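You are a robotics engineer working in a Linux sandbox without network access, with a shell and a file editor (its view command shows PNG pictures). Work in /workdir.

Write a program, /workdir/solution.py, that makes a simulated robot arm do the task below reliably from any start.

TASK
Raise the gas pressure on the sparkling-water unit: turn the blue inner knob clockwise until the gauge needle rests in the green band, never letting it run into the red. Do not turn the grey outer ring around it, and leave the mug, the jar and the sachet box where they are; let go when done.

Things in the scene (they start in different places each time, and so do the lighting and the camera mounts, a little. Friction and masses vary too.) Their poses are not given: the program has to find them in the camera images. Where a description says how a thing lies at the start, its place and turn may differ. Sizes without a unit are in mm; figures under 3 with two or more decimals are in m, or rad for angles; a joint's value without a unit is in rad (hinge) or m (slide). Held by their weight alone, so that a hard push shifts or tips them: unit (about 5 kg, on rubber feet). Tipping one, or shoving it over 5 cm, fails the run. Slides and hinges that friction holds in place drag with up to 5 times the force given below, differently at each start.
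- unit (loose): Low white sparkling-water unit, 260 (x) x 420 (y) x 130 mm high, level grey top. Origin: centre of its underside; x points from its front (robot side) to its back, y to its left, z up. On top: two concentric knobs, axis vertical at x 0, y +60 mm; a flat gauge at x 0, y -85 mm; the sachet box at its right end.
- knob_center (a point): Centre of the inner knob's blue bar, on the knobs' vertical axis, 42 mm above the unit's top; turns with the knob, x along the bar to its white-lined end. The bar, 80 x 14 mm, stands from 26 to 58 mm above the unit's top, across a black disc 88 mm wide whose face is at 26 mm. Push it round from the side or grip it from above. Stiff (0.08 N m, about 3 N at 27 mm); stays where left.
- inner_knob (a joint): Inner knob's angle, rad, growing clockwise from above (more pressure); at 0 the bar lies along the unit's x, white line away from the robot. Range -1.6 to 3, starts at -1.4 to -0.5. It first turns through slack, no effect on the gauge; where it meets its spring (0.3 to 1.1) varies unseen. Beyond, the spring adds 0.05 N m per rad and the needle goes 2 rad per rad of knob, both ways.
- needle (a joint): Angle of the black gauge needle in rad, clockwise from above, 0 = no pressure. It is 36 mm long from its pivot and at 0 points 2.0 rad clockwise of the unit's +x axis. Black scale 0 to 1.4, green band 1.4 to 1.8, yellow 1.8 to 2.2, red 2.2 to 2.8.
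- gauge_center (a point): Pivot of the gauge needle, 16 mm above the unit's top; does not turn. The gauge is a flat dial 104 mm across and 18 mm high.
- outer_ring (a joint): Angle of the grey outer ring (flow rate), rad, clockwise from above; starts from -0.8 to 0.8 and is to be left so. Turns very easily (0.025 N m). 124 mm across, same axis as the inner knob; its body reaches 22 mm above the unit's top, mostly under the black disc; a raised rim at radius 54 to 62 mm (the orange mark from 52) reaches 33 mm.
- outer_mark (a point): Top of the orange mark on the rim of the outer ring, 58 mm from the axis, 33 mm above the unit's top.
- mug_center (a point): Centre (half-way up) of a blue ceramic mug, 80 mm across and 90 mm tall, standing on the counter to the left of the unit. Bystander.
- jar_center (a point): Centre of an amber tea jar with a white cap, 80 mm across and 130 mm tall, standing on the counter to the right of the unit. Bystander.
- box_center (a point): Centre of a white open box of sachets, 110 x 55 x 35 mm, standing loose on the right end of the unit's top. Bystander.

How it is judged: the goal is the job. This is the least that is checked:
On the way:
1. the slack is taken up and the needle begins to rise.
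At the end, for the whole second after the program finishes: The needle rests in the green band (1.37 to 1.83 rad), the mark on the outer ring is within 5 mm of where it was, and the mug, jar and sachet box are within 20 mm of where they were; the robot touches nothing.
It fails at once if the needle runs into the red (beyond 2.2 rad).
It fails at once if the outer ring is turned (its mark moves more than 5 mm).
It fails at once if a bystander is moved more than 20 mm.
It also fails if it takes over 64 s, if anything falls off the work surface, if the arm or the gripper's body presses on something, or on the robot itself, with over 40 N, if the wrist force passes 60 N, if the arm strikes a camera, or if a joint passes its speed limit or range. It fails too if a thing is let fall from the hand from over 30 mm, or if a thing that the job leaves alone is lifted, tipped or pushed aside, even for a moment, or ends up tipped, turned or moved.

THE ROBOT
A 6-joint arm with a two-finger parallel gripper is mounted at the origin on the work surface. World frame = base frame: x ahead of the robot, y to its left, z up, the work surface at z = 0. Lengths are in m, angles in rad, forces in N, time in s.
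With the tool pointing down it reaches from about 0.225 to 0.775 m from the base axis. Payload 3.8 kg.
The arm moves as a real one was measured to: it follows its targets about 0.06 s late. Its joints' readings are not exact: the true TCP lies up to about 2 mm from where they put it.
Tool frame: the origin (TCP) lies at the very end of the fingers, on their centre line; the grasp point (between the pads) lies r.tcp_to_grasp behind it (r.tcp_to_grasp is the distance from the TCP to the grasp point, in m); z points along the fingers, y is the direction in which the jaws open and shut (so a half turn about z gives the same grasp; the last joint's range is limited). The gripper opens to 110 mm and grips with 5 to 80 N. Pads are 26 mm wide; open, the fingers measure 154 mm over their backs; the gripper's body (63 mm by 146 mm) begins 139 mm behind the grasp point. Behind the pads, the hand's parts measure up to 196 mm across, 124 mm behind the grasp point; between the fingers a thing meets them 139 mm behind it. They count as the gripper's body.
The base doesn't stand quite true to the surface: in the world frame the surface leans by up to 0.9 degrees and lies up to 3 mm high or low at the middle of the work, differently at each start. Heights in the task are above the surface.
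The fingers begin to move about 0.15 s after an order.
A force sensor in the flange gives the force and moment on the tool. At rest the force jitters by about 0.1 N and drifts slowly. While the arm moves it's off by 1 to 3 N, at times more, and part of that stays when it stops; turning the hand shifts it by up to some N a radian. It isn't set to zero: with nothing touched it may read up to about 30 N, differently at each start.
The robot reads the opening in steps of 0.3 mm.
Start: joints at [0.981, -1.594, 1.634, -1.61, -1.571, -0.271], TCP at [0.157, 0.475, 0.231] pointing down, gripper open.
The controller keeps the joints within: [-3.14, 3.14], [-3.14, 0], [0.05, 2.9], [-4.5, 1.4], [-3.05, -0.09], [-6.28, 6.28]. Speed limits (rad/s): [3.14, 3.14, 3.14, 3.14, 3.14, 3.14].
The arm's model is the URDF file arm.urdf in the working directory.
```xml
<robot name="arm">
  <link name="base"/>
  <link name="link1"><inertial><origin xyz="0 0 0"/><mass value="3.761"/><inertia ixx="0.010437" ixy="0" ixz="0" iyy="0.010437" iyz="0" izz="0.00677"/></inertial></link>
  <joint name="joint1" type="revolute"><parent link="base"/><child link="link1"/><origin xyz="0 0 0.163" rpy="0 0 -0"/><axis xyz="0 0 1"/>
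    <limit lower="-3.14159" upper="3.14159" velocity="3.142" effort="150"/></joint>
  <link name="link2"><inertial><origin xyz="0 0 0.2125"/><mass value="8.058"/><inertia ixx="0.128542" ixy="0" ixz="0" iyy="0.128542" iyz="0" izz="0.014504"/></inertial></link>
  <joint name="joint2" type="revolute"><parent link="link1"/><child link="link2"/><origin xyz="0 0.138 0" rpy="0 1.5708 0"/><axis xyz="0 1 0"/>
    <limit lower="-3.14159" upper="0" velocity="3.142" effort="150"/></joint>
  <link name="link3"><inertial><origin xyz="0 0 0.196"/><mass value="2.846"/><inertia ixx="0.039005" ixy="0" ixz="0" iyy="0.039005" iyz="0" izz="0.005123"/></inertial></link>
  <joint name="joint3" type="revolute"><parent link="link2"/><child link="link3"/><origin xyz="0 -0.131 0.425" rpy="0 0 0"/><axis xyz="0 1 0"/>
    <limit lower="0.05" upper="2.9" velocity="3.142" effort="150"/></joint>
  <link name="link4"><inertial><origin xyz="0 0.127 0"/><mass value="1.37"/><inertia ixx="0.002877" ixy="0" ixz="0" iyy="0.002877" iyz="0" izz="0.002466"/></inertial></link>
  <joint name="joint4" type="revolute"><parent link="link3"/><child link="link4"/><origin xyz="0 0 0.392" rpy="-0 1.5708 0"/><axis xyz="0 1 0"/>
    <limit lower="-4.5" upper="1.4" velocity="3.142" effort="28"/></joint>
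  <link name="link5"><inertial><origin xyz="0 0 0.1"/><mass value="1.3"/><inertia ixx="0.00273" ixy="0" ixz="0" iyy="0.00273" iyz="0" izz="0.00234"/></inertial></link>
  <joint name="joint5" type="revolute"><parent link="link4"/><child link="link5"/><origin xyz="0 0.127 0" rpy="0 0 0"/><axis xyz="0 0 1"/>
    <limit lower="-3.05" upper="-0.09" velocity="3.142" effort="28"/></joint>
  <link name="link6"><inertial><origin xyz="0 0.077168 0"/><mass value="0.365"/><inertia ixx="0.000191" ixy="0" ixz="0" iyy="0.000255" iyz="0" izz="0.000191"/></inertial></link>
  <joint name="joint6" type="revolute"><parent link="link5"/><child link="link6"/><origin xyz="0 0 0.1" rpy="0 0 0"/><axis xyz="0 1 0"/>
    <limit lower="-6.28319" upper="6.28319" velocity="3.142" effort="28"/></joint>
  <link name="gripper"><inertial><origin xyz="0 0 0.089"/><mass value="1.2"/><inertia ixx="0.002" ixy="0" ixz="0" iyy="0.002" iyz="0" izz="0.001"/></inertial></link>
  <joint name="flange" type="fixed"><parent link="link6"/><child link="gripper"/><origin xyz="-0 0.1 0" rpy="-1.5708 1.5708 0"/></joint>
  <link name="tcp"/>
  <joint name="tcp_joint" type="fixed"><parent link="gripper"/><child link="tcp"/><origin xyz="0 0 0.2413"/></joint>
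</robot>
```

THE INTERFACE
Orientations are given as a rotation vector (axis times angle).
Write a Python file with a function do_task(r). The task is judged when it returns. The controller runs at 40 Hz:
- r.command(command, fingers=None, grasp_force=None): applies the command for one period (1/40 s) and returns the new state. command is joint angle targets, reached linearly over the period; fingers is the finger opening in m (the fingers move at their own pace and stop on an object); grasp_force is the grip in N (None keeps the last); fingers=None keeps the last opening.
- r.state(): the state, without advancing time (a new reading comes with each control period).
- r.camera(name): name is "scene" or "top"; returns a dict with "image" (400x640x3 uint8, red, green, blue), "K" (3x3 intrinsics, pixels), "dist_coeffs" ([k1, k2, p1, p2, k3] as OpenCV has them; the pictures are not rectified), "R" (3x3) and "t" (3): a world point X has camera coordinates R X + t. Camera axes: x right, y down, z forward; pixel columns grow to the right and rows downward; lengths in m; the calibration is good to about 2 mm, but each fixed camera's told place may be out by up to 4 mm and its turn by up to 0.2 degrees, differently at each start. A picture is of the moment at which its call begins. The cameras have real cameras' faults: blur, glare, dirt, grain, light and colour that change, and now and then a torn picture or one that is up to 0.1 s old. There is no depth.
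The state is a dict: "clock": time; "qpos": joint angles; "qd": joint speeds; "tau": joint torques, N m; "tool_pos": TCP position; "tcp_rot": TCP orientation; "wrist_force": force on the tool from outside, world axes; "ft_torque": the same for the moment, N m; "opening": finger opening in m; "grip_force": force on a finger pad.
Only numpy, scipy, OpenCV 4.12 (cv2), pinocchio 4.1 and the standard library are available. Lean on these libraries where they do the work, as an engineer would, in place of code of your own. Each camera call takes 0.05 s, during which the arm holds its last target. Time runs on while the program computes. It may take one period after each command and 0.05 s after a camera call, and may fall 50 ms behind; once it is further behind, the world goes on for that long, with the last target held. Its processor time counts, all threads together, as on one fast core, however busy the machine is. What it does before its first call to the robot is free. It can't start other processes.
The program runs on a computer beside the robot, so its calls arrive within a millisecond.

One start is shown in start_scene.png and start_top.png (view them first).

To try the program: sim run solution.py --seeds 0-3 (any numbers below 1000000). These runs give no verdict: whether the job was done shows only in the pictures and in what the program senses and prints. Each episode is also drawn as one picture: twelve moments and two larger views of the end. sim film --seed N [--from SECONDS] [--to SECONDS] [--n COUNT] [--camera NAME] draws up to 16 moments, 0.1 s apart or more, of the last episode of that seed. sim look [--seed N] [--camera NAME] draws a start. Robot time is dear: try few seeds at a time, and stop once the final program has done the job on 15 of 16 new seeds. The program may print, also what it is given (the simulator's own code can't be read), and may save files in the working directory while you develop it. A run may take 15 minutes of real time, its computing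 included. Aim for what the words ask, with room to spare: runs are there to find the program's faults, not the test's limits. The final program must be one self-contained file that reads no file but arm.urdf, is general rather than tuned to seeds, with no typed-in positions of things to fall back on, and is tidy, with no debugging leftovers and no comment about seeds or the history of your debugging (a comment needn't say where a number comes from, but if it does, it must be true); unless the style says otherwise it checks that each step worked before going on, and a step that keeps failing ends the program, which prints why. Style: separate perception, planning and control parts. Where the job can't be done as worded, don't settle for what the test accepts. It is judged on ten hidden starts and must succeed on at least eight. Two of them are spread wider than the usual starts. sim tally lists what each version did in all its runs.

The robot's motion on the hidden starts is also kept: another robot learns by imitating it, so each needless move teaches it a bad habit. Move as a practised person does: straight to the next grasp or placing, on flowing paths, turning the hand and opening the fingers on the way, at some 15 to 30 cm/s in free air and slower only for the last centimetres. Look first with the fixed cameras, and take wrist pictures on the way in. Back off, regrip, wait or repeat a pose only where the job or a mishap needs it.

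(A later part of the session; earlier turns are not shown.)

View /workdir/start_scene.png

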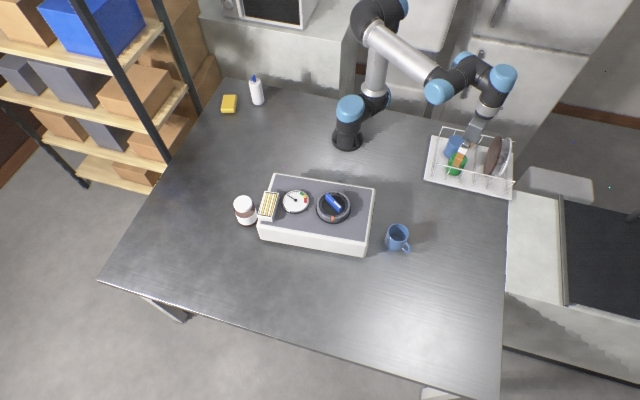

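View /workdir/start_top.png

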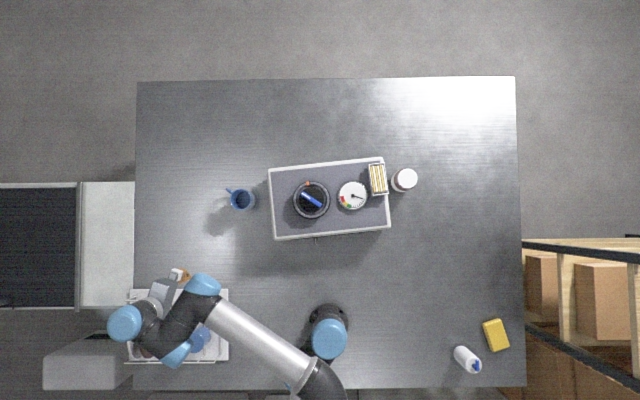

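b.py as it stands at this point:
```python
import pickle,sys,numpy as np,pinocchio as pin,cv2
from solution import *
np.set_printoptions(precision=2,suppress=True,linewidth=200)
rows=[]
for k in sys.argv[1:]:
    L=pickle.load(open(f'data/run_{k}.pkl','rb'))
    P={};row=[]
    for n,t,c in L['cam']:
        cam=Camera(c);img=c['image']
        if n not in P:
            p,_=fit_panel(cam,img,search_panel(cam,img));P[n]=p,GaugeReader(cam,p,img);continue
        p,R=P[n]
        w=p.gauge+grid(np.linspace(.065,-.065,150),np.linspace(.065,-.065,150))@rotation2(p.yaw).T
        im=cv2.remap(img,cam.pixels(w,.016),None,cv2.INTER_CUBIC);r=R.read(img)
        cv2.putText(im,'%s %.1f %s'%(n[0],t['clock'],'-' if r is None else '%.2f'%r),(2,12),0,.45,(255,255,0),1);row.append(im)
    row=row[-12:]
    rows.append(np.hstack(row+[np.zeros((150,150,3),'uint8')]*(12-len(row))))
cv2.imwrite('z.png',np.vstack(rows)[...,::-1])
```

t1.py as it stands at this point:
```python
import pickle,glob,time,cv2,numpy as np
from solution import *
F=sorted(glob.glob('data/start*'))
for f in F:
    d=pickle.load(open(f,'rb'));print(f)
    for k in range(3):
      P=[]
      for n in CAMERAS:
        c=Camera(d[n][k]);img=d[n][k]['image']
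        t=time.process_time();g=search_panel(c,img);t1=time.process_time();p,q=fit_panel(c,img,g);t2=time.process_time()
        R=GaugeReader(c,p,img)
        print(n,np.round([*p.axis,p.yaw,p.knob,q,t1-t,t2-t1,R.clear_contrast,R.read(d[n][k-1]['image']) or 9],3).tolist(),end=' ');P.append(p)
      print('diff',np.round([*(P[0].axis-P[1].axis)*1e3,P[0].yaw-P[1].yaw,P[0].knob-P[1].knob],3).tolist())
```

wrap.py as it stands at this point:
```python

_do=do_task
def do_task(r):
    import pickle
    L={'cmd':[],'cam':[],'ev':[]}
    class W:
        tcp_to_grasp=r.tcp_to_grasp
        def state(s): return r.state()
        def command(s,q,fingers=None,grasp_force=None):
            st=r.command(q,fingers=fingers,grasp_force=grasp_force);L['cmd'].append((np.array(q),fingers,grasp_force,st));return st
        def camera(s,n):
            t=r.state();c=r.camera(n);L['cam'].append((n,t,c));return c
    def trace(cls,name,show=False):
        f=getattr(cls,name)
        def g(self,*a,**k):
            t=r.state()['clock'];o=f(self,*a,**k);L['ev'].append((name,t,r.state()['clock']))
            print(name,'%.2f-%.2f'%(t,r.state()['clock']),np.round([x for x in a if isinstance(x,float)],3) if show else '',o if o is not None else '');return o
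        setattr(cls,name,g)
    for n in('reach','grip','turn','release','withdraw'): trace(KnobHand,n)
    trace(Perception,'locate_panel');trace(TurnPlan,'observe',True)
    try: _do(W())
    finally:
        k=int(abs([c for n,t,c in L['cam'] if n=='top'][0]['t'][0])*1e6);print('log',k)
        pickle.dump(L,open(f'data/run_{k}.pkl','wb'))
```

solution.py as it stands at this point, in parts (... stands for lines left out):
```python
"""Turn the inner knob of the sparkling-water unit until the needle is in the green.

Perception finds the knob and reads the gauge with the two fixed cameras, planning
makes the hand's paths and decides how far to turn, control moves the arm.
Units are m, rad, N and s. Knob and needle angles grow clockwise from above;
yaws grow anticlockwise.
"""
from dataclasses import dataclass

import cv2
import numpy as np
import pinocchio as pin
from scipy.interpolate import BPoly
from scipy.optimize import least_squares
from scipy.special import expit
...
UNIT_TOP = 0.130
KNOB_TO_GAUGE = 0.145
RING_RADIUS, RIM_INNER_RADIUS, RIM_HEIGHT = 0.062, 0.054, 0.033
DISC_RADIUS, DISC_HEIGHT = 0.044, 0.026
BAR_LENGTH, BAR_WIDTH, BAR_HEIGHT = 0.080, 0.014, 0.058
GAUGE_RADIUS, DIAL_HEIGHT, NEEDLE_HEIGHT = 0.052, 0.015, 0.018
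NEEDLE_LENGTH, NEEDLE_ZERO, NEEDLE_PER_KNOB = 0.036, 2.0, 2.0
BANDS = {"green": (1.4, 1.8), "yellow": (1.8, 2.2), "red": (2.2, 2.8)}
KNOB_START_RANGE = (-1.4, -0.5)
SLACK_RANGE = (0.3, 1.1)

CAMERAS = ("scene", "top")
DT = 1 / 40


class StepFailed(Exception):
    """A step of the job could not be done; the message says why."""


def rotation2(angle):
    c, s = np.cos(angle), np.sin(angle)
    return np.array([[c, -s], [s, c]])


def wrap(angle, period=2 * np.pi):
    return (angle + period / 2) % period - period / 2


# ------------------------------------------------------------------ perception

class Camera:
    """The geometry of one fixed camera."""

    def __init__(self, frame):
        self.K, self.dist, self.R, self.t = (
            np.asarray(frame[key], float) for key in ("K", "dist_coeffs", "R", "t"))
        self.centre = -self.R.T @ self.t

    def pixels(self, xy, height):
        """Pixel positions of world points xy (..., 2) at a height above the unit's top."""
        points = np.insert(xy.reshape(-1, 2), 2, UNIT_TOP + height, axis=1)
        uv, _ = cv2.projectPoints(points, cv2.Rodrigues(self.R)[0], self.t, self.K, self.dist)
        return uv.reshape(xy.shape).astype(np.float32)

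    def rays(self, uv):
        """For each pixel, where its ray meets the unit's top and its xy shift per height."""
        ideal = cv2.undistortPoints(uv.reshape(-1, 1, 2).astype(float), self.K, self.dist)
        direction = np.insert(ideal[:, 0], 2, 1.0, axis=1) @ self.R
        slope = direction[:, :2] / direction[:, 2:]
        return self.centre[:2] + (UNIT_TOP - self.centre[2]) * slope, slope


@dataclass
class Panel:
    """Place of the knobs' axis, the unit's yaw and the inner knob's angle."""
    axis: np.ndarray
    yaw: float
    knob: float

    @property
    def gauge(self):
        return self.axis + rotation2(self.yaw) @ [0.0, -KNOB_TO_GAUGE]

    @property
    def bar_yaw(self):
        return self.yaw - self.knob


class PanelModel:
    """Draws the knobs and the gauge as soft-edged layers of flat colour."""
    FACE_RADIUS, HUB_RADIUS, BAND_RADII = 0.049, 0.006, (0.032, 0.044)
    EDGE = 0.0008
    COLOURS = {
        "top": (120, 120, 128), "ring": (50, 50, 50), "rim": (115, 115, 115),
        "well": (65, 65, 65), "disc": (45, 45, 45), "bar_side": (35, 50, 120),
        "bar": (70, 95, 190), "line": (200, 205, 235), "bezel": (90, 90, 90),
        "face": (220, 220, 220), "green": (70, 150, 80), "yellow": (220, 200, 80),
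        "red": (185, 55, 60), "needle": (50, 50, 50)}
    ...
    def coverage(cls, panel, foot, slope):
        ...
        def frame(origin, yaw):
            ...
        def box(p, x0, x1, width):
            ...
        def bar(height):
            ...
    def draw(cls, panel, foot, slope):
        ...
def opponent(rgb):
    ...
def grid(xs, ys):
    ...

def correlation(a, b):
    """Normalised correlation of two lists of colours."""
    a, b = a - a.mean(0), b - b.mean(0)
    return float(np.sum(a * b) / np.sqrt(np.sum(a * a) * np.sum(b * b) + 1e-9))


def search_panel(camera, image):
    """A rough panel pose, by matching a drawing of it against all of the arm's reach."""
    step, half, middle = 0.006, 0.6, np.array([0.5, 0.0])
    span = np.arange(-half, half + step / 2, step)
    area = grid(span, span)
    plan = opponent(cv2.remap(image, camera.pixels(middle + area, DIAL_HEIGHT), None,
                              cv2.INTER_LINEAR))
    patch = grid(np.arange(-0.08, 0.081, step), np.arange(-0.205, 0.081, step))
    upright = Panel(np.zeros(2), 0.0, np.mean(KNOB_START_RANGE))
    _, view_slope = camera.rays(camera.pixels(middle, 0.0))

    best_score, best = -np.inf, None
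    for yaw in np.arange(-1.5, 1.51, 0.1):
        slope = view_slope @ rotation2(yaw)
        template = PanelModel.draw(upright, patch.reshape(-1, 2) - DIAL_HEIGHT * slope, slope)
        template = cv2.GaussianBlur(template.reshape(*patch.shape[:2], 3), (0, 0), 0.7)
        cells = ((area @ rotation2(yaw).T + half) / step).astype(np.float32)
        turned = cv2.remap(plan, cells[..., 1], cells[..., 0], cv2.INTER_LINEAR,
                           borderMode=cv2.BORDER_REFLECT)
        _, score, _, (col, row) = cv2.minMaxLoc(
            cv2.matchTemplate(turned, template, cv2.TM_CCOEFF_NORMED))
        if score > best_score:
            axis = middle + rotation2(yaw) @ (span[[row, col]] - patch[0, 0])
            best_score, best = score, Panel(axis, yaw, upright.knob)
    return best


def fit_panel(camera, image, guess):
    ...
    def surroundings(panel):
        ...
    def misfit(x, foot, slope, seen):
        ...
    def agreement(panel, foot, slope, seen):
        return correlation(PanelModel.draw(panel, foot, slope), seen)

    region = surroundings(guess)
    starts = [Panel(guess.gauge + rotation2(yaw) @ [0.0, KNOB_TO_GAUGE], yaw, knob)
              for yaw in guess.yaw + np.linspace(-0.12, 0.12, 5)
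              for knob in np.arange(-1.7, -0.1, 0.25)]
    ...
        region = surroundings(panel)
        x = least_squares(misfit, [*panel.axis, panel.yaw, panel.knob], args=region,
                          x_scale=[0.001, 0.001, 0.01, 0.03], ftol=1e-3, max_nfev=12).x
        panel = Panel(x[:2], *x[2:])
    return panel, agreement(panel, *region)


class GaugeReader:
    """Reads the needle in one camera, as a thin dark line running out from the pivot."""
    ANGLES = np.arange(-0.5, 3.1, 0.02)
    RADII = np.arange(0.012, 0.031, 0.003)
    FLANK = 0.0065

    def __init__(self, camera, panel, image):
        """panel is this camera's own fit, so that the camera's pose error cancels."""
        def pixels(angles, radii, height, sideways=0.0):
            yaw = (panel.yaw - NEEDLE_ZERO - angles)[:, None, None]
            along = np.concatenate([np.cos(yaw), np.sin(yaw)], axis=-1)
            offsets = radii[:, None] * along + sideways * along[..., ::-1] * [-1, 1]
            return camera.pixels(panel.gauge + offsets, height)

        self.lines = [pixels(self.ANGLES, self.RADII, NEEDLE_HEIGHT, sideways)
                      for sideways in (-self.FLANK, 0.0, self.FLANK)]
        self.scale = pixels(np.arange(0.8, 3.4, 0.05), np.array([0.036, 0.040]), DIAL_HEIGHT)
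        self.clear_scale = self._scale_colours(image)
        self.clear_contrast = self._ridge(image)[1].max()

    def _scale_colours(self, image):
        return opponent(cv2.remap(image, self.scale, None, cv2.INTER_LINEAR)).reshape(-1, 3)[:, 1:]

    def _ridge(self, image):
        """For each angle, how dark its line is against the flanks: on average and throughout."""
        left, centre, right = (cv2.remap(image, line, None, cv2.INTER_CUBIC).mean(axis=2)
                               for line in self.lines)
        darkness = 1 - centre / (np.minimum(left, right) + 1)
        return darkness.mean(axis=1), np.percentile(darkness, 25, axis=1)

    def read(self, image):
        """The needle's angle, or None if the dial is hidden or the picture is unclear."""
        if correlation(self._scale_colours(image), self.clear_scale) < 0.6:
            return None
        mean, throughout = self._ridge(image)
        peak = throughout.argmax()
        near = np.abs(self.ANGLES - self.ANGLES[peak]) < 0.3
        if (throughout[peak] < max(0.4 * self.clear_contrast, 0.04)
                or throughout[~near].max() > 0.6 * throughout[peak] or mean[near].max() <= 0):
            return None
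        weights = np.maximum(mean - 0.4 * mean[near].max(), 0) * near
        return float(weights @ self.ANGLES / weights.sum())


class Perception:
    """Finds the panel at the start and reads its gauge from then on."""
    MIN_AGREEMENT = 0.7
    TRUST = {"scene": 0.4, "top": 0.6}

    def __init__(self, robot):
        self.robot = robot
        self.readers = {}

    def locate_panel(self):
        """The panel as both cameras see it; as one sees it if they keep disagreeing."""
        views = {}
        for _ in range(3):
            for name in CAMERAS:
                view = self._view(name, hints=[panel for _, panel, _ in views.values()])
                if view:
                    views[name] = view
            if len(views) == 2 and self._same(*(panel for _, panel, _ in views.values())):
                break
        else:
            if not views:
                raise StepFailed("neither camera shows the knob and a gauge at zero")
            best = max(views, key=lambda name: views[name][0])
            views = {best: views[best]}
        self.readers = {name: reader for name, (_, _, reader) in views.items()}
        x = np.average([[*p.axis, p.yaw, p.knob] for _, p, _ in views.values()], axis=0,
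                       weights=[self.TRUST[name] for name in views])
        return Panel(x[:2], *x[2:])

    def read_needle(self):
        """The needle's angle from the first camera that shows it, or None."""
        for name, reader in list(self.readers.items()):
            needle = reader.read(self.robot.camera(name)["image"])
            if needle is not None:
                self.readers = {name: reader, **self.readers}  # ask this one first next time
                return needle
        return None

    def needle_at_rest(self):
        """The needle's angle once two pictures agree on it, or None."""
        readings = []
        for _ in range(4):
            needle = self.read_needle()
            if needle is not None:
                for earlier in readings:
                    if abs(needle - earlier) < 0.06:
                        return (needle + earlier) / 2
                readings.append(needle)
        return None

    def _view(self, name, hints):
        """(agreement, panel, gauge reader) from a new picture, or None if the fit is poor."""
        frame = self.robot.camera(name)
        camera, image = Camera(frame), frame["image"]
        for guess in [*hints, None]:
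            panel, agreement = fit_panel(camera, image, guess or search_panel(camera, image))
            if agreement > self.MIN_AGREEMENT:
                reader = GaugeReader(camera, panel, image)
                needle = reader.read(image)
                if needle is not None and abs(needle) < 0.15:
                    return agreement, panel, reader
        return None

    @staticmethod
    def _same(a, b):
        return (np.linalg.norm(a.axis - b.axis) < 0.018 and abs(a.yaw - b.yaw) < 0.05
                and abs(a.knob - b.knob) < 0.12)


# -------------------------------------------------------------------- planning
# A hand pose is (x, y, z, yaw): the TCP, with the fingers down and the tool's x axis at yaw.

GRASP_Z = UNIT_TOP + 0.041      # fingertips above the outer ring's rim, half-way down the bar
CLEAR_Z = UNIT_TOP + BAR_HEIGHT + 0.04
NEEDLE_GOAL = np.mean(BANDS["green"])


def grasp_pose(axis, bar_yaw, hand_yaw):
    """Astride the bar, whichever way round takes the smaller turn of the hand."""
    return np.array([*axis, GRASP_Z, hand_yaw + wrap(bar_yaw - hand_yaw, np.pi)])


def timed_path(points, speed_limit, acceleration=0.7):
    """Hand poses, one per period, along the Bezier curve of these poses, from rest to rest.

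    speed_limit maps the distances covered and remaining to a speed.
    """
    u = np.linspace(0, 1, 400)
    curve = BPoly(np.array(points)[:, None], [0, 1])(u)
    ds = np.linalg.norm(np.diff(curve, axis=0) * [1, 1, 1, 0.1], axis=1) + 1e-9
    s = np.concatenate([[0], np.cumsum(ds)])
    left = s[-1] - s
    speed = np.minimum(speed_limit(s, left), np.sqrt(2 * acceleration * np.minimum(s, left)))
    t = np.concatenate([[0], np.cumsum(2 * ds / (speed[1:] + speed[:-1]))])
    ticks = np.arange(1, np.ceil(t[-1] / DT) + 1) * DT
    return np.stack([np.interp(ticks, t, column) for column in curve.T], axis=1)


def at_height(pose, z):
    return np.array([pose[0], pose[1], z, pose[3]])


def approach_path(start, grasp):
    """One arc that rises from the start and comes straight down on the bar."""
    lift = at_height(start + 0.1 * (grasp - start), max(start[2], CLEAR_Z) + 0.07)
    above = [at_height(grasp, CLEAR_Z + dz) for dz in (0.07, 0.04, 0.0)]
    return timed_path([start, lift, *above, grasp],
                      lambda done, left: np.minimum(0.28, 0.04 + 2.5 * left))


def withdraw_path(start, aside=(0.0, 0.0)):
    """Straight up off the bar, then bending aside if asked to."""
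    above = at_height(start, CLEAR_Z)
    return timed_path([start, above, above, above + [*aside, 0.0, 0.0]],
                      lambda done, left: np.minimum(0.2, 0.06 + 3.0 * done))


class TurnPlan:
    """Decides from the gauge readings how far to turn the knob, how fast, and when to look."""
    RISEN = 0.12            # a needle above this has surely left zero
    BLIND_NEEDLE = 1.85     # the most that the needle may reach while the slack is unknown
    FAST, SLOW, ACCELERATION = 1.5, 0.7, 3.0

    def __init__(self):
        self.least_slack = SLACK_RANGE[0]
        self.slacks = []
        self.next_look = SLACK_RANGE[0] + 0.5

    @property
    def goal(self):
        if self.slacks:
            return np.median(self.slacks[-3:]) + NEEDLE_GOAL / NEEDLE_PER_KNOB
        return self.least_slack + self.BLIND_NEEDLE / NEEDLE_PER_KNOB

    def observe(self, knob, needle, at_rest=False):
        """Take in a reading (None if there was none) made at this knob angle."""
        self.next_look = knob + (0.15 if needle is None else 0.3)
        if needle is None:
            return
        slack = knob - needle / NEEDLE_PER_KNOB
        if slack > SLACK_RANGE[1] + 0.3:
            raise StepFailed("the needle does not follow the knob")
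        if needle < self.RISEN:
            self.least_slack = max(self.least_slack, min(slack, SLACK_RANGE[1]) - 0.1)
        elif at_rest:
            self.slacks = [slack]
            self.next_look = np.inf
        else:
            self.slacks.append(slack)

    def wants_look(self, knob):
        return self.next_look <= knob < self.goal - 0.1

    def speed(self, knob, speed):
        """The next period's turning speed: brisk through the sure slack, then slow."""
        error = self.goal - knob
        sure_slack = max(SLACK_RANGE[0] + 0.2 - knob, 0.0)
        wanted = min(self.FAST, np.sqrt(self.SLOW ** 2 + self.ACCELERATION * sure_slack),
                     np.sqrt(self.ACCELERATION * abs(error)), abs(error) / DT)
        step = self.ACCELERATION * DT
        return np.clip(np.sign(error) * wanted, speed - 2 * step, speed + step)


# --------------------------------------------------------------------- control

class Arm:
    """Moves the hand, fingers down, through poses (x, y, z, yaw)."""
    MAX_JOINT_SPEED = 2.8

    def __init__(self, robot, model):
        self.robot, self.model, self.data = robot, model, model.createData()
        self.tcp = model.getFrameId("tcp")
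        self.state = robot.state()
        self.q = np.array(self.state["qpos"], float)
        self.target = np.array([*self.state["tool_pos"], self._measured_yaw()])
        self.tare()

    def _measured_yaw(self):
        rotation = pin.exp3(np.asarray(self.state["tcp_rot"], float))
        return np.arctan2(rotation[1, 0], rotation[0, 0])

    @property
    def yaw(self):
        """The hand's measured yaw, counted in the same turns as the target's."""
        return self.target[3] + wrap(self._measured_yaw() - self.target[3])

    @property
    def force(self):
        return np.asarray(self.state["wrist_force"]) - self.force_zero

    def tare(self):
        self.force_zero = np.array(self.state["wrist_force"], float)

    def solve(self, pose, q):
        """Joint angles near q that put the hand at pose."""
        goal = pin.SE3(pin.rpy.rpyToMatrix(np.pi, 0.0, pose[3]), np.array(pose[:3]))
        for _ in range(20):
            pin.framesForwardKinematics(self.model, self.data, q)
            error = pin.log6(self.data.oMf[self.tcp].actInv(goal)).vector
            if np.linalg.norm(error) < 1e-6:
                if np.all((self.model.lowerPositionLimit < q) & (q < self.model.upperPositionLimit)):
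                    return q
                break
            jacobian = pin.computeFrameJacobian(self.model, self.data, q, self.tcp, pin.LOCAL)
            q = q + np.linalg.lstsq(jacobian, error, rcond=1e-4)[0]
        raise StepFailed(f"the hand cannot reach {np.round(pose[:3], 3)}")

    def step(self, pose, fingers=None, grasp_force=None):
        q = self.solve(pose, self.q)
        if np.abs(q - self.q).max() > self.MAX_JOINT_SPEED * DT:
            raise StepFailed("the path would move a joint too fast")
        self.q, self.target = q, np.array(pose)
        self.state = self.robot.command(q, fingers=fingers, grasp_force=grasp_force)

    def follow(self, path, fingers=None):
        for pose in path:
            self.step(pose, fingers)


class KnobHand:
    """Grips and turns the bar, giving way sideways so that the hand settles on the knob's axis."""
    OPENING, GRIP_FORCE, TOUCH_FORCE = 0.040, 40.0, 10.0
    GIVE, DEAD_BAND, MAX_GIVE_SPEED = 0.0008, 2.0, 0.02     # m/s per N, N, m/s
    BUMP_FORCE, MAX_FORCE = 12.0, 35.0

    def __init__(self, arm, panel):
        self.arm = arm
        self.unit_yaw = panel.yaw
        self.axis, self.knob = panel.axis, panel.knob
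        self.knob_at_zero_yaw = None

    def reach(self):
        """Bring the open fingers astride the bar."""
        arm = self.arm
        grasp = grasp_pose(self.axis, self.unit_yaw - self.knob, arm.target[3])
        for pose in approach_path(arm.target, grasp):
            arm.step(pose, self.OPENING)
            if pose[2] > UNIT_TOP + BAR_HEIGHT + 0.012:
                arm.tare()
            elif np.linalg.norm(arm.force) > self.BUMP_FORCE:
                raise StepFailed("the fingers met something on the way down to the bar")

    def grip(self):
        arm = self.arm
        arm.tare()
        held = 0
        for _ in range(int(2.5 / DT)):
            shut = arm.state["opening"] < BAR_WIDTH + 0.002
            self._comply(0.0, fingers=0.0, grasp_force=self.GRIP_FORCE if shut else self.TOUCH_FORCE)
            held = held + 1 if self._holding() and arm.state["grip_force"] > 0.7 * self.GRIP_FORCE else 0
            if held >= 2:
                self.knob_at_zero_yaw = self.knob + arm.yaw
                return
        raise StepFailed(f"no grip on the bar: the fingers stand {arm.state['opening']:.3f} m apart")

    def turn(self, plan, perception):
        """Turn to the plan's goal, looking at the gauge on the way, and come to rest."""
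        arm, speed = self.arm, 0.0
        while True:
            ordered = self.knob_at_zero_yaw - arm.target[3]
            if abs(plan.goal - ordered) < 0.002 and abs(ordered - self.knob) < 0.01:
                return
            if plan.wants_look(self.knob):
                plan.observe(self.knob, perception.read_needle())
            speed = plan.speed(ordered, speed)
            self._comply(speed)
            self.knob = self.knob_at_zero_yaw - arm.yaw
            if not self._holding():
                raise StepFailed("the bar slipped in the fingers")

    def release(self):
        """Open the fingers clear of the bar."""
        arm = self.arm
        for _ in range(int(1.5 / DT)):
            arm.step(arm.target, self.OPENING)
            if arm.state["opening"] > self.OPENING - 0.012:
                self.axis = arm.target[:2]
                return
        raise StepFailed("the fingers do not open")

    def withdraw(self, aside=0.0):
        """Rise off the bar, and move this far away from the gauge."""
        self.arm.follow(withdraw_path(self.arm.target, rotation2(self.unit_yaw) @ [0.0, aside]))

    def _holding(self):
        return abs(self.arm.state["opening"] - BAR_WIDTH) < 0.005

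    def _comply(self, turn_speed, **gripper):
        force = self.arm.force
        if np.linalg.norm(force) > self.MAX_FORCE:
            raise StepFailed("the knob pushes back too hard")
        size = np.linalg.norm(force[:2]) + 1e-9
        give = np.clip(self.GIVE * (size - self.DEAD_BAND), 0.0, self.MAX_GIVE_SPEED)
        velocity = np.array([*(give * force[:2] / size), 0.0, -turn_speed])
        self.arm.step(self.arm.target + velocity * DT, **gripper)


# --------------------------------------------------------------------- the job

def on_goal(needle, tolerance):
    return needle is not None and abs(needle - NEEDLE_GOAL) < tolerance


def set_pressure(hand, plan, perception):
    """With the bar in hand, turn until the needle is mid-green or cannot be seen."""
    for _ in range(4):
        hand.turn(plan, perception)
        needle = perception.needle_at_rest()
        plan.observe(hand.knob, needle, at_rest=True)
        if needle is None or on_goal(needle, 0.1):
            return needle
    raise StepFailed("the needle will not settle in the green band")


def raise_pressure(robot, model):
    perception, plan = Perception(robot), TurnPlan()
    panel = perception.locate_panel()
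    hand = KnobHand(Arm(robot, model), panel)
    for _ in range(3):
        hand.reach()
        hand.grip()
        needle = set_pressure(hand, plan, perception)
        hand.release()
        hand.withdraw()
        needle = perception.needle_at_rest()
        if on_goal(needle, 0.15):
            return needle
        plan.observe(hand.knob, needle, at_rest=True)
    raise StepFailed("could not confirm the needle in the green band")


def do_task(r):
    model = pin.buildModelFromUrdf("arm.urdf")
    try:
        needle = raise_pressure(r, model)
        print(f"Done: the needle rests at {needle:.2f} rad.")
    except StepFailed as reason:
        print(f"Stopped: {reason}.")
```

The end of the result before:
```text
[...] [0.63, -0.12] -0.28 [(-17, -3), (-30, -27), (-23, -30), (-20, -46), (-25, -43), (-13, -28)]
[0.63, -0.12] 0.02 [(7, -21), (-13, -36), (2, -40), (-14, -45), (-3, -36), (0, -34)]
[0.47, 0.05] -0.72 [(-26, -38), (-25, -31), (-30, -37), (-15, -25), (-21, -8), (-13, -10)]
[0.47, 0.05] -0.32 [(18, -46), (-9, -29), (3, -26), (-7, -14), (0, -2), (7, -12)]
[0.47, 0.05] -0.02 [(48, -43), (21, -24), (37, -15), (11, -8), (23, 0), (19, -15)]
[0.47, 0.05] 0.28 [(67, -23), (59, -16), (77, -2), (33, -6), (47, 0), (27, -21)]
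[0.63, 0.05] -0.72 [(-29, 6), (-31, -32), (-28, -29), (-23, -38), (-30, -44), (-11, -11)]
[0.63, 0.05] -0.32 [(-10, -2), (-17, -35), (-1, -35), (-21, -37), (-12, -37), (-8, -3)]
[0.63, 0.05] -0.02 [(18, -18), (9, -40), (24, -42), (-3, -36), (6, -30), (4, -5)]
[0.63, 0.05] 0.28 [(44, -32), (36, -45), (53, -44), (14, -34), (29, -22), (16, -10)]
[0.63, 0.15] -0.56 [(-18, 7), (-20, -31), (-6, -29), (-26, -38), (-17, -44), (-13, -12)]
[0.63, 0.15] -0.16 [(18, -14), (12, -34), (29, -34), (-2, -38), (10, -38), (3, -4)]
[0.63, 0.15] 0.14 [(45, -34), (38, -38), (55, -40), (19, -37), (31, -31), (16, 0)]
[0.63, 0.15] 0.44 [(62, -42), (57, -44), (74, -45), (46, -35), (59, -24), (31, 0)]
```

```bash
cd /workdir; python - <<'E'
s=open('solution.py').read()
s=s[:s.index('class GaugeReader')]
s=s.replace('''class StepFailed(Exception):
    """A step of the job could not be done; the message says why."""
''','''class StepFailed(Exception):
    """A step of the job could not be done; the message says why."""


class Mishap(StepFailed):
    """A failure at the bar that a fresh look and a new grasp may cure."""
''')
s=s.replace("for knob in np.arange(-1.7, -0.1, 0.25)]","for knob in guess.knob + np.linspace(-0.75, 0.75, 7)]")
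s=s.replace("def search_panel(camera, image):","def search_panel(camera, image, knob):")
s=s.replace("upright = Panel(np.zeros(2), 0.0, np.mean(KNOB_START_RANGE))","upright = Panel(np.zeros(2), 0.0, knob)")
s=s.replace("Panel(axis, yaw, upright.knob)","Panel(axis, yaw, knob)")
s=s.replace('''    @property
    def bar_yaw(self):
        return self.yaw - self.knob
''','''    @property
    def bar_yaw(self):
        return self.yaw - self.knob

    def on_dial(self, angles, radii, sideways=0.0):
        """World xy of points along the needle at these angles: angles by radii by 2."""
        yaw = (self.yaw - NEEDLE_ZERO - np.atleast_1d(angles))[:, None, None]
        along = np.concatenate([np.cos(yaw), np.sin(yaw)], axis=-1)
        across = along[..., ::-1] * [-1, 1]
        return self.gauge + np.array(radii)[:, None] * along + sideways * across
''')
s=s.replace("from dataclasses import dataclass","from dataclasses import dataclass, replace")
s+='''class GaugeReader:
    """Reads the needle in one camera, as a thin dark line running out from the hub."""
    ANGLES = np.arange(-0.5, 3.1, 0.02)
    RADII = np.arange(0.012, 0.031, 0.003)
    FLANK = 0.0065

    def __init__(self, camera, panel, clear_image):
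        """panel is this camera's own fit, so that the camera's pose error cancels."""
        def pixels(*where):
            return camera.pixels(panel.on_dial(*where), NEEDLE_HEIGHT)

        around = np.arange(0, 2 * np.pi, 0.2)
        self.viewpoint = camera.centre
        self.hub, self.face = pixels(around, [0.002]), pixels(around, [0.014, 0.020])
        self.lines = [pixels(self.ANGLES, self.RADII, s) for s in (-self.FLANK, 0.0, self.FLANK)]
        self.clear_hub, darkness = self._darkness(clear_image)
        self.clear_needle = np.percentile(darkness, 25, axis=1).max()

    def _darkness(self, image):
        """How dark the hub is against the face, and each line's points against their flanks."""
        hub, face, left, centre, right = (
            cv2.remap(image, where, None, cv2.INTER_CUBIC).mean(axis=2) + 1
            for where in (self.hub, self.face, *self.lines))
        white, flanks = np.percentile(face, 60), np.minimum(left, right)
        return 1 - hub.mean() / white, np.maximum(1 - centre / flanks, 0) * (flanks > 0.6 * white)

    def read(self, image):
        """The needle's angle, or None if it is hidden or the picture is unclear."""
        hub, darkness = self._darkness(image)
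        throughout = np.percentile(darkness, 25, axis=1)
        peak = throughout.argmax()
        near = np.abs(self.ANGLES - self.ANGLES[peak]) < 0.3
        if (hub < 0.6 * self.clear_hub or throughout[peak] < max(0.45 * self.clear_needle, 0.05)
                or throughout[~near].max() > 0.6 * throughout[peak]):
            return None
        profile = near * darkness.mean(axis=1)
        weights = np.maximum(profile - 0.4 * profile.max(), 0)
        return float(weights @ self.ANGLES / weights.sum())


@dataclass
class View:
    """What one camera makes of the panel."""
    panel: Panel
    agreement: float
    reader: GaugeReader

    def matches(self, other):
        a, b = self.panel, other.panel
        return (np.linalg.norm(a.axis - b.axis) < 0.018 and abs(a.yaw - b.yaw) < 0.05
                and abs(a.knob - b.knob) < 0.12)


class Perception:
    """Finds the panel and reads its gauge."""
    MIN_AGREEMENT = 0.7
    TRUST = {"scene": 0.4, "top": 0.6}

    def __init__(self, robot):
        self.robot = robot
        self.readers = []       # (camera name, reader), the next one to be asked first
        self.viewpoint = None   # place of the camera that the hand should leave a view for

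    def locate_panel(self, likely_knob):
        """The panel as both cameras see it; as the better sees it if they keep disagreeing."""
        views = {}
        for _ in range(3):
            for name in CAMERAS:
                hints = [view.panel for other, view in views.items() if other != name]
                view = self._view(name, hints, likely_knob)
                if view:
                    views[name] = view
            if len(views) == 2 and View.matches(*views.values()):
                break
        else:
            if not views:
                raise StepFailed("neither camera shows the knob and the gauge")
            best = max(views, key=lambda name: views[name].agreement)
            views = {best: views[best]}
        self.readers = [(name, views[name].reader) for name in CAMERAS if name in views]
        self.viewpoint = self.readers[0][1].viewpoint
        x = np.average([[*v.panel.axis, v.panel.yaw, v.panel.knob] for v in views.values()],
                       axis=0, weights=[self.TRUST[name] for name in views])
        return Panel(x[:2], *x[2:])

    def read_needle(self):
        """The needle's angle in one new picture, or None; a miss switches cameras."""
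        name, reader = self.readers[0]
        needle = reader.read(self.robot.camera(name)["image"])
        if needle is None:
            self.readers.reverse()
        return needle

    def needle_at_rest(self):
        """The needle's angle once two pictures agree on it, or None."""
        readings, misses = [], 0
        while len(readings) < 4 and misses < 3:
            needle = self.read_needle()
            if needle is None:
                misses += 1
                continue
            for earlier in readings:
                if abs(needle - earlier) < 0.06:
                    return (needle + earlier) / 2
            readings.append(needle)
        return None

    def _view(self, name, hints, likely_knob):
        """The view in a new picture, or None if the panel does not show well in it."""
        frame = self.robot.camera(name)
        camera, image = Camera(frame), frame["image"]
        for hint in [*hints, None]:
            guess = hint or search_panel(camera, image, likely_knob)
            panel, agreement = fit_panel(camera, image, guess)
            if agreement > self.MIN_AGREEMENT:
                reader = GaugeReader(camera, panel, image)
                if reader.read(image) is not None:
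                    return View(panel, agreement, reader)
        return None


# -------------------------------------------------------------------- planning
# A hand pose is (x, y, z, yaw, lean): the TCP's place, the yaw of the tool's x axis, and
# how far the hand leans from upright towards that axis. The jaws always shut level.

GRASP_Z = UNIT_TOP + 0.041      # fingertips above the outer ring's rim, half-way down the bar
CLEAR_Z = UNIT_TOP + BAR_HEIGHT + 0.04
NEEDLE_GOAL = np.mean(BANDS["green"])
WRIST_LENGTH, WRIST_REACH = 0.34, (0.27, 0.76)
CLEAR_SWING = 0.5               # turn about the base that takes the whole arm off the panel
# Linkage, body and wrist as boxes in the tool frame: distance behind the TCP, half sizes.
HAND_BOXES = ((0.125, (0.015, 0.060, 0.035)), (0.198, (0.032, 0.073, 0.040)),
              (0.315, (0.042, 0.042, 0.077)))


def placement(pose):
    return pin.SE3(pin.rpy.rpyToMatrix(np.pi, pose[4], pose[3]), np.array(pose[:3]))


def at_height(pose, z):
    return np.array([*pose[:2], z, *pose[3:]])


def swung(pose, angle):
    """The pose turned about the base's axis."""
    return np.array([*(rotation2(angle) @ pose[:2]), pose[2], pose[3] + angle, pose[4]])


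def sight_margin(pose, panel, needle, viewpoint):
    """By how much the hand clears the camera's lines of sight to the needle."""
    on_needle = np.insert(panel.on_dial(needle, [0.0, 0.015, 0.03])[0], 2,
                          UNIT_TOP + NEEDLE_HEIGHT, axis=1)
    lines = np.linspace(on_needle, on_needle + 0.6 * (viewpoint - on_needle), 100).reshape(-1, 3)
    tool = placement(pose)
    local = (lines - tool.translation) @ tool.rotation
    return min((np.abs(local + [0, 0, behind]) - half).max(axis=1).min()
               for behind, half in HAND_BOXES)


def plan_grasp(panel, hand_yaw, viewpoint):
    """Astride the bar, whichever way round takes the smaller turn of the hand.

    The hand stays upright unless it would hide the needle before the slack is surely taken
    up; then it leans towards the bar's plain end, which turns away from the gauge.
    """
    yaw = hand_yaw + wrap(panel.bar_yaw - hand_yaw, np.pi)
    plain_end = -np.sign(np.cos(yaw - panel.bar_yaw))

    def pose(knob, lean):
        return np.array([*panel.axis, GRASP_Z, yaw + panel.knob - knob, plain_end * lean])

    def within_reach(lean):
        radii = [np.hypot(*placement(pose(knob, lean)).act(np.array([0, 0, -WRIST_LENGTH]))[:2])
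                 for knob in np.linspace(panel.knob, SLACK_RANGE[1] + 1.0, 20)]
        return WRIST_REACH[0] < min(radii) and max(radii) < WRIST_REACH[1]

    def margin(lean):
        return sight_margin(pose(SLACK_RANGE[1] + 0.2, lean), panel, 0.6, viewpoint)

    leans = [0.0, *filter(within_reach, (0.1, 0.2, 0.3, 0.4))]
    return pose(panel.knob, max(leans, key=lambda lean: min(margin(lean), 0.008)))


def plan_swing(pose, panel, viewpoint):
    """The least turn about the base after which the raised hand leaves the green band in view."""
    for swing in np.arange(0.0, CLEAR_SWING, 0.05):
        raised = swung(at_height(pose, CLEAR_Z), swing)
        if sight_margin(raised, panel, NEEDLE_GOAL, viewpoint) > 0.012:
            return swing
    return CLEAR_SWING


def timed_path(points, speed_limit, acceleration=0.7):
    """Hand poses, one per period, along the Bezier curve of these poses, from rest to rest.

    speed_limit maps the distances covered and remaining to a speed.
    """
    curve = BPoly(np.array(points)[:, None], [0, 1])(np.linspace(0, 1, 400))
    ds = np.linalg.norm(np.diff(curve, axis=0) * [1, 1, 1, 0.1, 0.1], axis=1) + 1e-9
    done = np.concatenate([[0], np.cumsum(ds)])
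    left = done[-1] - done
    speed = np.minimum(speed_limit(done, left), np.sqrt(2 * acceleration * np.minimum(done, left)))
    times = np.concatenate([[0], np.cumsum(2 * ds / (speed[1:] + speed[:-1]))])
    ticks = np.arange(1, np.ceil(times[-1] / DT) + 1) * DT
    return np.stack([np.interp(ticks, times, column) for column in curve.T], axis=1)


def approach_path(start, grasp):
    """One arc that rises from the start and comes straight down on the bar."""
    top = CLEAR_Z + min(0.07, 0.2 * np.linalg.norm((grasp - start)[:2]))
    lift = at_height(start + 0.1 * (grasp - start), max(start[2], top))
    above = [at_height(grasp, z) for z in np.linspace(top, CLEAR_Z, 3)]
    return timed_path([start, lift, *above, grasp],
                      lambda done, left: np.minimum(0.28, 0.04 + 2.5 * left))


def withdraw_path(start, swing):
    """Straight up off the bar, then bending into a swing about the base."""
    above = at_height(start, CLEAR_Z)
    return timed_path([start, above, above, above, swung(above, swing)],
                      lambda done, left: np.minimum(0.25, 0.08 + 4.0 * done))


class TurnPlan:
    """Decides from the gauge readings how far to turn the knob, how fast, and when to look."""
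    RISEN = 0.15            # a needle above this has surely left zero
    BLIND_NEEDLE = 1.85     # the most that the needle may reach while the slack is unknown
    FAST, SLOW, ACCELERATION = 1.5, 0.7, 3.0

    def __init__(self):
        self.least_slack = SLACK_RANGE[0]
        self.slacks = []
        self.next_look = SLACK_RANGE[0] + 0.5

    @property
    def goal(self):
        if self.slacks:
            return np.mean(self.slacks[-2:]) + NEEDLE_GOAL / NEEDLE_PER_KNOB
        return self.least_slack + self.BLIND_NEEDLE / NEEDLE_PER_KNOB

    def observe(self, knob, needle, at_rest=False):
        """Take in a reading (None if there was none) made at this knob angle."""
        self.next_look = knob + (0.15 if needle is None else 0.25)
        if needle is None:
            return
        slack = knob - needle / NEEDLE_PER_KNOB
        if slack > SLACK_RANGE[1] + 0.3:
            if at_rest:
                raise Mishap("the needle does not follow the knob")
        elif needle < self.RISEN:
            self.least_slack = max(self.least_slack, min(slack, SLACK_RANGE[1]) - 0.05)
        elif at_rest:
            self.slacks = [slack]
        elif slack > SLACK_RANGE[0] - 0.2:
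            self.slacks.append(slack)

    def wants_look(self, knob):
        return self.next_look <= knob < self.goal - 0.12

    def speed(self, knob, speed):
        """The next period's turning speed: brisk at first, slow where the needle may be up."""
        error = self.goal - knob
        brisk_stretch = max(SLACK_RANGE[0] + 0.4 - knob, 0.0)
        wanted = min(self.FAST, np.sqrt(self.SLOW ** 2 + self.ACCELERATION * brisk_stretch),
                     np.sqrt(self.ACCELERATION * abs(error)), abs(error) / DT)
        step = self.ACCELERATION * DT
        return speed + np.clip(np.sign(error) * wanted - speed, -2 * step, step)


# --------------------------------------------------------------------- control

class Arm:
    """Moves the hand through hand poses and senses the force on it."""
    MAX_JOINT_SPEED = 2.8

    def __init__(self, robot, model):
        self.robot, self.model, self.data = robot, model, model.createData()
        self.tcp = model.getFrameId("tcp")
        self.state = robot.state()
        self.q = np.array(self.state["qpos"], float)
        _, lean, yaw = pin.rpy.matrixToRpy(self.rotation)
        self.target = np.array([*self.state["tool_pos"], yaw, lean])
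        self.tare()

    @property
    def rotation(self):
        return pin.exp3(np.asarray(self.state["tcp_rot"], float))

    @property
    def yaw(self):
        """The hand's measured yaw, counted in the same turns as the target's."""
        return self.target[3] + wrap(pin.rpy.matrixToRpy(self.rotation)[2] - self.target[3])

    @property
    def force(self):
        return self.state["wrist_force"] - self.rotation @ self.force_zero

    def tare(self):
        """Zero the force; the sensor's offset turns with the hand, so it is kept in tool axes."""
        self.force_zero = self.rotation.T @ self.state["wrist_force"]

    def solve(self, pose, q):
        """Joint angles near q that put the hand at pose."""
        model, goal = self.model, placement(pose)
        for _ in range(20):
            pin.framesForwardKinematics(model, self.data, q)
            error = pin.log6(self.data.oMf[self.tcp].actInv(goal)).vector
            if np.linalg.norm(error) < 1e-6:
                if np.all((model.lowerPositionLimit < q) & (q < model.upperPositionLimit)):
                    return q
                break
            jacobian = pin.computeFrameJacobian(model, self.data, q, self.tcp, pin.LOCAL)
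            q = q + np.linalg.lstsq(jacobian, error, rcond=1e-4)[0]
        raise StepFailed(f"the hand cannot reach {np.round(pose[:3], 3)}")

    def step(self, pose, fingers=None, grasp_force=None):
        q = self.solve(pose, self.q)
        if np.abs(q - self.q).max() > self.MAX_JOINT_SPEED * DT:
            raise StepFailed("the path would move a joint too fast")
        self.q, self.target = q, np.array(pose)
        self.state = self.robot.command(q, fingers=fingers, grasp_force=grasp_force)

    def withdraw(self, swing):
        for pose in withdraw_path(self.target, swing):
            self.step(pose)


class KnobHand:
    """Grips and turns the bar, giving way sideways so that the hand settles on the knob's axis."""
    OPENING, TOUCH_FORCE, GRIP_FORCE = 0.040, 10.0, 40.0
    GIVE, DEAD_BAND, MAX_GIVE_SPEED = 0.0008, 3.0, 0.02     # m/s per N, N, m/s
    BUMP_FORCE, MAX_FORCE = 12.0, 30.0

    def __init__(self, arm, panel):
        self.arm = arm
        self.panel = panel      # follows the knob's angle and axis as the hand feels them

    def reach(self, grasp):
        """Bring the open fingers astride the bar."""
        arm = self.arm
        for pose in approach_path(arm.target, grasp):
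            arm.step(pose, self.OPENING)
            if pose[2] > UNIT_TOP + BAR_HEIGHT + 0.015:
                arm.tare()
            elif np.linalg.norm(arm.force) > self.BUMP_FORCE:
                raise Mishap("the fingers met something on the way down to the bar")

    def grip(self):
        """Shut lightly until centred on the bar, then firmly."""
        arm = self.arm
        arm.tare()
        for _ in range(int(2.5 / DT)):
            centred = arm.state["opening"] < BAR_WIDTH + 0.001
            self._comply(0.0, 0.0, self.GRIP_FORCE if centred else self.TOUCH_FORCE)
            if self._holding() and arm.state["grip_force"] > 0.7 * self.GRIP_FORCE:
                return
        raise Mishap(f"no grip on the bar: the fingers stand {arm.state['opening']:.3f} m apart")

    def turn(self, plan, perception):
        """Turn to the plan's goal, looking at the gauge on the way, and come to rest."""
        arm, speed = self.arm, 0.0
        knob_at_zero_yaw = self.panel.knob + arm.yaw
        for _ in range(int(10.0 / DT)):
            ordered, knob = knob_at_zero_yaw - arm.target[3], knob_at_zero_yaw - arm.yaw
            self.panel = replace(self.panel, axis=arm.target[:2], knob=knob)
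            if not self._holding():
                raise Mishap("the bar slipped in the fingers")
            if abs(plan.goal - ordered) < 0.002 and abs(ordered - knob) < 0.01:
                return
            if plan.wants_look(knob):
                plan.observe(knob, perception.read_needle())
            speed = plan.speed(ordered, speed)
            self._comply(speed)
        raise Mishap("the knob does not reach its goal")

    def release(self):
        """Open the fingers clear of the bar."""
        arm = self.arm
        for _ in range(int(1.5 / DT)):
            if arm.state["opening"] > self.OPENING - 0.012:
                return
            arm.step(arm.target, self.OPENING)
        raise StepFailed("the fingers do not open")

    def _holding(self):
        return abs(self.arm.state["opening"] - BAR_WIDTH) < 0.005

    def _comply(self, turn_speed, fingers=None, grasp_force=None):
        force = self.arm.force
        if np.linalg.norm(force) > self.MAX_FORCE:
            raise Mishap("the knob pushes back too hard")
        size = np.linalg.norm(force[:2]) + 1e-9
        give = np.clip(self.GIVE * (size - self.DEAD_BAND), 0.0, self.MAX_GIVE_SPEED)
        velocity = np.array([*(give * force[:2] / size), 0.0, -turn_speed, 0.0])
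        self.arm.step(self.arm.target + velocity * DT, fingers, grasp_force)


# --------------------------------------------------------------------- the job

def near_goal(needle, tolerance):
    return needle is not None and abs(needle - NEEDLE_GOAL) < tolerance


def set_pressure(hand, plan, perception):
    """With the bar in hand, turn until the needle is mid-green or is hidden."""
    for _ in range(4):
        hand.turn(plan, perception)
        needle = perception.needle_at_rest()
        plan.observe(hand.panel.knob, needle, at_rest=True)
        if needle is None or near_goal(needle, 0.1):
            return
    raise Mishap("the needle does not settle in the green band")


def work_knob(hand, plan, perception):
    """Grasp, turn, let go and rise; returns the needle's angle as then seen, or None."""
    arm = hand.arm
    try:
        hand.reach(plan_grasp(hand.panel, arm.target[3], perception.viewpoint))
        hand.grip()
        set_pressure(hand, plan, perception)
    finally:
        hand.release()
    swing = plan_swing(arm.target, hand.panel, perception.viewpoint)
    arm.withdraw(swing)
    needle = perception.needle_at_rest()
    if needle is None:
        arm.withdraw(CLEAR_SWING - swing)
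        needle = perception.needle_at_rest()
    return needle


def raise_pressure(robot, model):
    perception, plan, arm = Perception(robot), TurnPlan(), Arm(robot, model)
    hand = KnobHand(arm, perception.locate_panel(np.mean(KNOB_START_RANGE)))
    for _ in range(3):
        try:
            needle = work_knob(hand, plan, perception)
        except Mishap as mishap:
            print(f"Looking again: {mishap}.")
            arm.withdraw(CLEAR_SWING)
            hand.panel = perception.locate_panel(hand.panel.knob)
            needle = perception.needle_at_rest()
        if needle is None:
            raise StepFailed("the gauge cannot be read even with the arm out of the way")
        if near_goal(needle, 0.15):
            return needle
        plan.observe(hand.panel.knob, needle, at_rest=True)
    raise StepFailed(f"after three grasps the needle stands at {needle:.2f} rad")


def do_task(r):
    model = pin.buildModelFromUrdf("arm.urdf")
    try:
        needle = raise_pressure(r, model)
        print(f"Done: the needle rests at {needle:.2f} rad.")
    except StepFailed as reason:
        print(f"Stopped: {reason}.")
'''
open('solution.py','w').write(s)
E
sed -i 's/search_panel(cam,img)/search_panel(cam,img,-.95)/' b.py; sed -i 's/search_panel(c,img)/search_panel(c,img,-.95)/; s/clear_contrast/clear_needle,R.clear_hub/' t1.py
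sed -i "s/,'release','withdraw'): trace(KnobHand,n)/,'release'): trace(KnobHand,n)\n    trace(Arm,'withdraw',True)/; s/isinstance(x,float)\],3) if show else ''/isinstance(x,float)],3) if show else (np.round(a[0],3) if name=='reach' else '')/" wrap.py
OPENBLAS_NUM_THREADS=1 python t1.py | awk 'NR%4==2' | cut -c1-170; python b.py 5016
cat > kin.py <<'E'
from solution import *
import time
m=pin.buildModelFromUrdf('arm.urdf')
class R:
    def __init__(s): s.q=np.array([0.981,-1.594,1.634,-1.61,-1.571,-0.271]);s.d=m.createData();s.Q=[s.q]
    def state(s):
        pin.framesForwardKinematics(m,s.d,s.q);T=s.d.oMf[m.getFrameId('tcp')]
        return dict(qpos=s.q,tool_pos=T.translation.copy(),tcp_rot=pin.log3(T.rotation),wrist_force=np.zeros(3),opening=.012,grip_force=40)
    def command(s,q,**k): s.q=q;s.Q.append(q);return s.state()
rng=np.random.default_rng(0);out=[]
for i in range(300):
    ax=np.array([rng.uniform(.36,.74),rng.uniform(-.25,.25)]);p=Panel(ax,rng.uniform(-1,1),rng.uniform(-1.4,-.5))
    r=R();a=Arm(r,m);h=KnobHand(a,p);vp=np.array([1.135,.205,1.3]);pl=TurnPlan();pl.slacks=[1.15];pl.next_look=9
    t=time.process_time();g=plan_grasp(p,a.target[3],vp);t=time.process_time()-t
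    try:
        h.reach(g);h.grip();h.turn(pl,None);sw=plan_swing(a.target,h.panel,vp);a.withdraw(sw);a.withdraw(CLEAR_SWING-sw)
    except StepFailed as e: print(p,g,e);continue
    Q=np.array(r.Q);out.append([*ax,p.yaw,abs(g[4]),sw,abs(np.diff(Q,axis=0)).max()/DT,Q[:,2].min(),Q[:,2].max(),abs(Q[:,5]).max(),t])
o=np.array(out);np.set_printoptions(precision=2,suppress=True);print(o.min(0),o.max(0));print(o[np.argsort(o[:,2])][:200:8])
E
python kin.py
```

View /workdir/z.png

```text
scene [0.607, 0.054, 0.069, -1.04, 0.874, 0.161, 0.052, 0.395, 0.632, -0.01] top [0.606, 0.056, 0.055, -1.041, 0.897, 0.156, 0.055, 0.388, 0.668, -0.002] diff [1.013, -1.
scene [0.517, 0.05, -0.234, -0.493, 0.894, 0.162, 0.054, 0.316, 0.66, 0.047] top [0.52, 0.047, -0.242, -0.502, 0.895, 0.154, 0.052, 0.422, 0.745, 0.02] diff [-2.526, 3.03
scene [0.561, 0.047, -0.259, -1.274, 0.888, 0.151, 0.057, 0.314, 0.712, 0.046] top [0.558, 0.043, -0.27, -1.28, 0.881, 0.148, 0.055, 0.438, 0.708, 0.011] diff [2.784, 4.1
scene [0.652, 0.145, 0.002, -0.526, 0.891, 0.154, 0.046, 0.408, 0.696, -0.005] top [0.652, 0.143, -0.004, -0.53, 0.884, 0.151, 0.051, 0.404, 0.702, -0.006] diff [-0.545, 
scene [0.655, 0.072, -0.058, -1.172, 0.883, 0.149, 0.061, 0.39, 0.688, 0.047] top [0.65, 0.071, -0.062, -1.168, 0.87, 0.152, 0.06, 0.421, 0.729, 0.025] diff [5.613, 0.906
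scene [0.468, 0.06, 0.31, -1.171, 0.874, 0.157, 0.047, 0.407, 0.725, -0.006] top [0.465, 0.057, 0.309, -1.136, 0.882, 0.154, 0.053, 0.385, 0.689, -0.0] diff [2.691, 2.931
scene [0.511, 0.041, 0.701, -1.123, 0.887, 0.156, 0.051, 0.442, 0.716, 0.019] top [0.516, 0.038, 0.694, -1.095, 0.876, 0.162, 0.051, 0.28, 0.641, -0.013] diff [-5.056, 2.
scene [0.619, 0.097, 0.206, -1.275, 0.878, 0.151, 0.055, 0.383, 0.627, -0.041] top [0.611, 0.101, 0.202, -1.277, 0.91, 0.15, 0.053, 0.328, 0.62, -0.036] diff [7.256, -4.4
scene [0.546, -0.004, -0.32, -0.794, 0.888, 0.152, 0.048, 0.42, 0.715, 0.045] top [0.54, -0.003, -0.304, -0.775, 0.809, 0.153, 0.052, 0.137, 0.278, 9.0] diff [5.545, -0.6
scene [0.48, -0.12, -0.409, -0.6, 0.876, 0.152, 0.043, 0.316, 0.649, 0.061] top [0.491, -0.118, -0.416, -0.618, 0.89, 0.153, 0.057, 0.397, 0.681, 0.052] diff [-10.925, -1
scene [0.512, -0.008, 0.027, -0.512, 0.878, 0.161, 0.052, 0.392, 0.691, 0.034] top [0.515, -0.013, 0.019, -0.53, 0.878, 0.153, 0.061, 0.395, 0.729, 0.005] diff [-2.784, 5
scene [0.63, -0.102, -0.481, -1.371, 0.881, 0.151, 0.046, 0.343, 0.678, 0.037] top [0.625, -0.104, -0.477, -1.35, 0.869, 0.158, 0.062, 0.332, 0.72, 0.054] diff [4.519, 2.
[ 0.36 -0.25 -0.99  0.    0.    1.5   0.62  1.63  1.24  0.  ] [0.74 0.25 1.   0.4  0.25 2.14 1.63 2.34 3.03 0.  ]
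[[ 0.55  0.17 -0.99  0.2   0.1   1.64  1.19  1.78  3.03  0.  ]
 [ 0.72 -0.23 -0.87  0.    0.25  1.5   0.73  1.7   2.32  0.  ]
 [ 0.38  0.11 -0.82  0.2   0.1   1.79  1.63  2.17  2.79  0.  ]
 [ 0.46  0.22 -0.78  0.    0.05  1.5   1.56  1.74  2.91  0.  ]
 [ 0.69 -0.13 -0.72  0.2   0.15  1.63  0.72  1.73  2.37  0.  ]
 [ 0.6   0.2  -0.66  0.    0.05  1.5   1.27  1.63  2.71  0.  ]
 [ 0.36 -0.01 -0.63  0.1   0.1   1.66  1.63  2.14  2.26  0.  ]
 [ 0.47  0.09 -0.6   0.    0.05  1.5   1.62  1.82  2.45  0.  ]
 [ 0.51  0.2  -0.55  0.    0.    1.5   1.5   1.66  2.61  0.  ]
 [ 0.71 -0.17 -0.48  0.1   0.15  1.57  0.78  1.71  2.05  0.  ]
 [ 0.51  0.16 -0.45  0.    0.    1.5   1.54  1.69  2.44  0.  ]
 [ 0.67 -0.05 -0.41  0.1   0.1   1.57  1.02  1.67  2.13  0.  ]
 [ 0.63  0.2  -0.32  0.    0.    1.5   1.16  1.63  2.37  0.  ]
 [ 0.65 -0.21 -0.24  0.1   0.15  1.57  1.04  1.75  1.73  0.  ]
 [ 0.63 -0.17 -0.21  0.1   0.1   1.58  1.15  1.74  1.75  0.  ]
 [ 0.51  0.18 -0.12  0.    0.    1.5   1.5   1.65  2.17  0.  ]
 [ 0.49 -0.25 -0.03  0.    0.    1.5   1.52  1.81  1.54  0.  ]
 [ 0.69  0.07 -0.01  0.    0.    1.5   1.04  1.63  1.86  0.  ]
 [ 0.56  0.03  0.04  0.    0.    1.5   1.48  1.65  1.73  0.  ]
 [ 0.41 -0.21  0.07  0.    0.    1.5   1.63  1.87  2.1   0.  ]
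 [ 0.61 -0.14  0.15  0.    0.    1.5   1.28  1.71  1.36  0.  ]
 [ 0.58 -0.09  0.19  0.    0.    1.5   1.42  1.7   1.67  0.  ]
 [ 0.38  0.12  0.23  0.    0.    1.5   1.62  2.    1.67  0.  ]
 [ 0.46  0.03  0.29  0.    0.    1.5   1.63  1.86  1.73  0.  ]
 [ 0.58  0.02  0.34  0.    0.    1.5   1.43  1.65  1.4   0.  ]]
```

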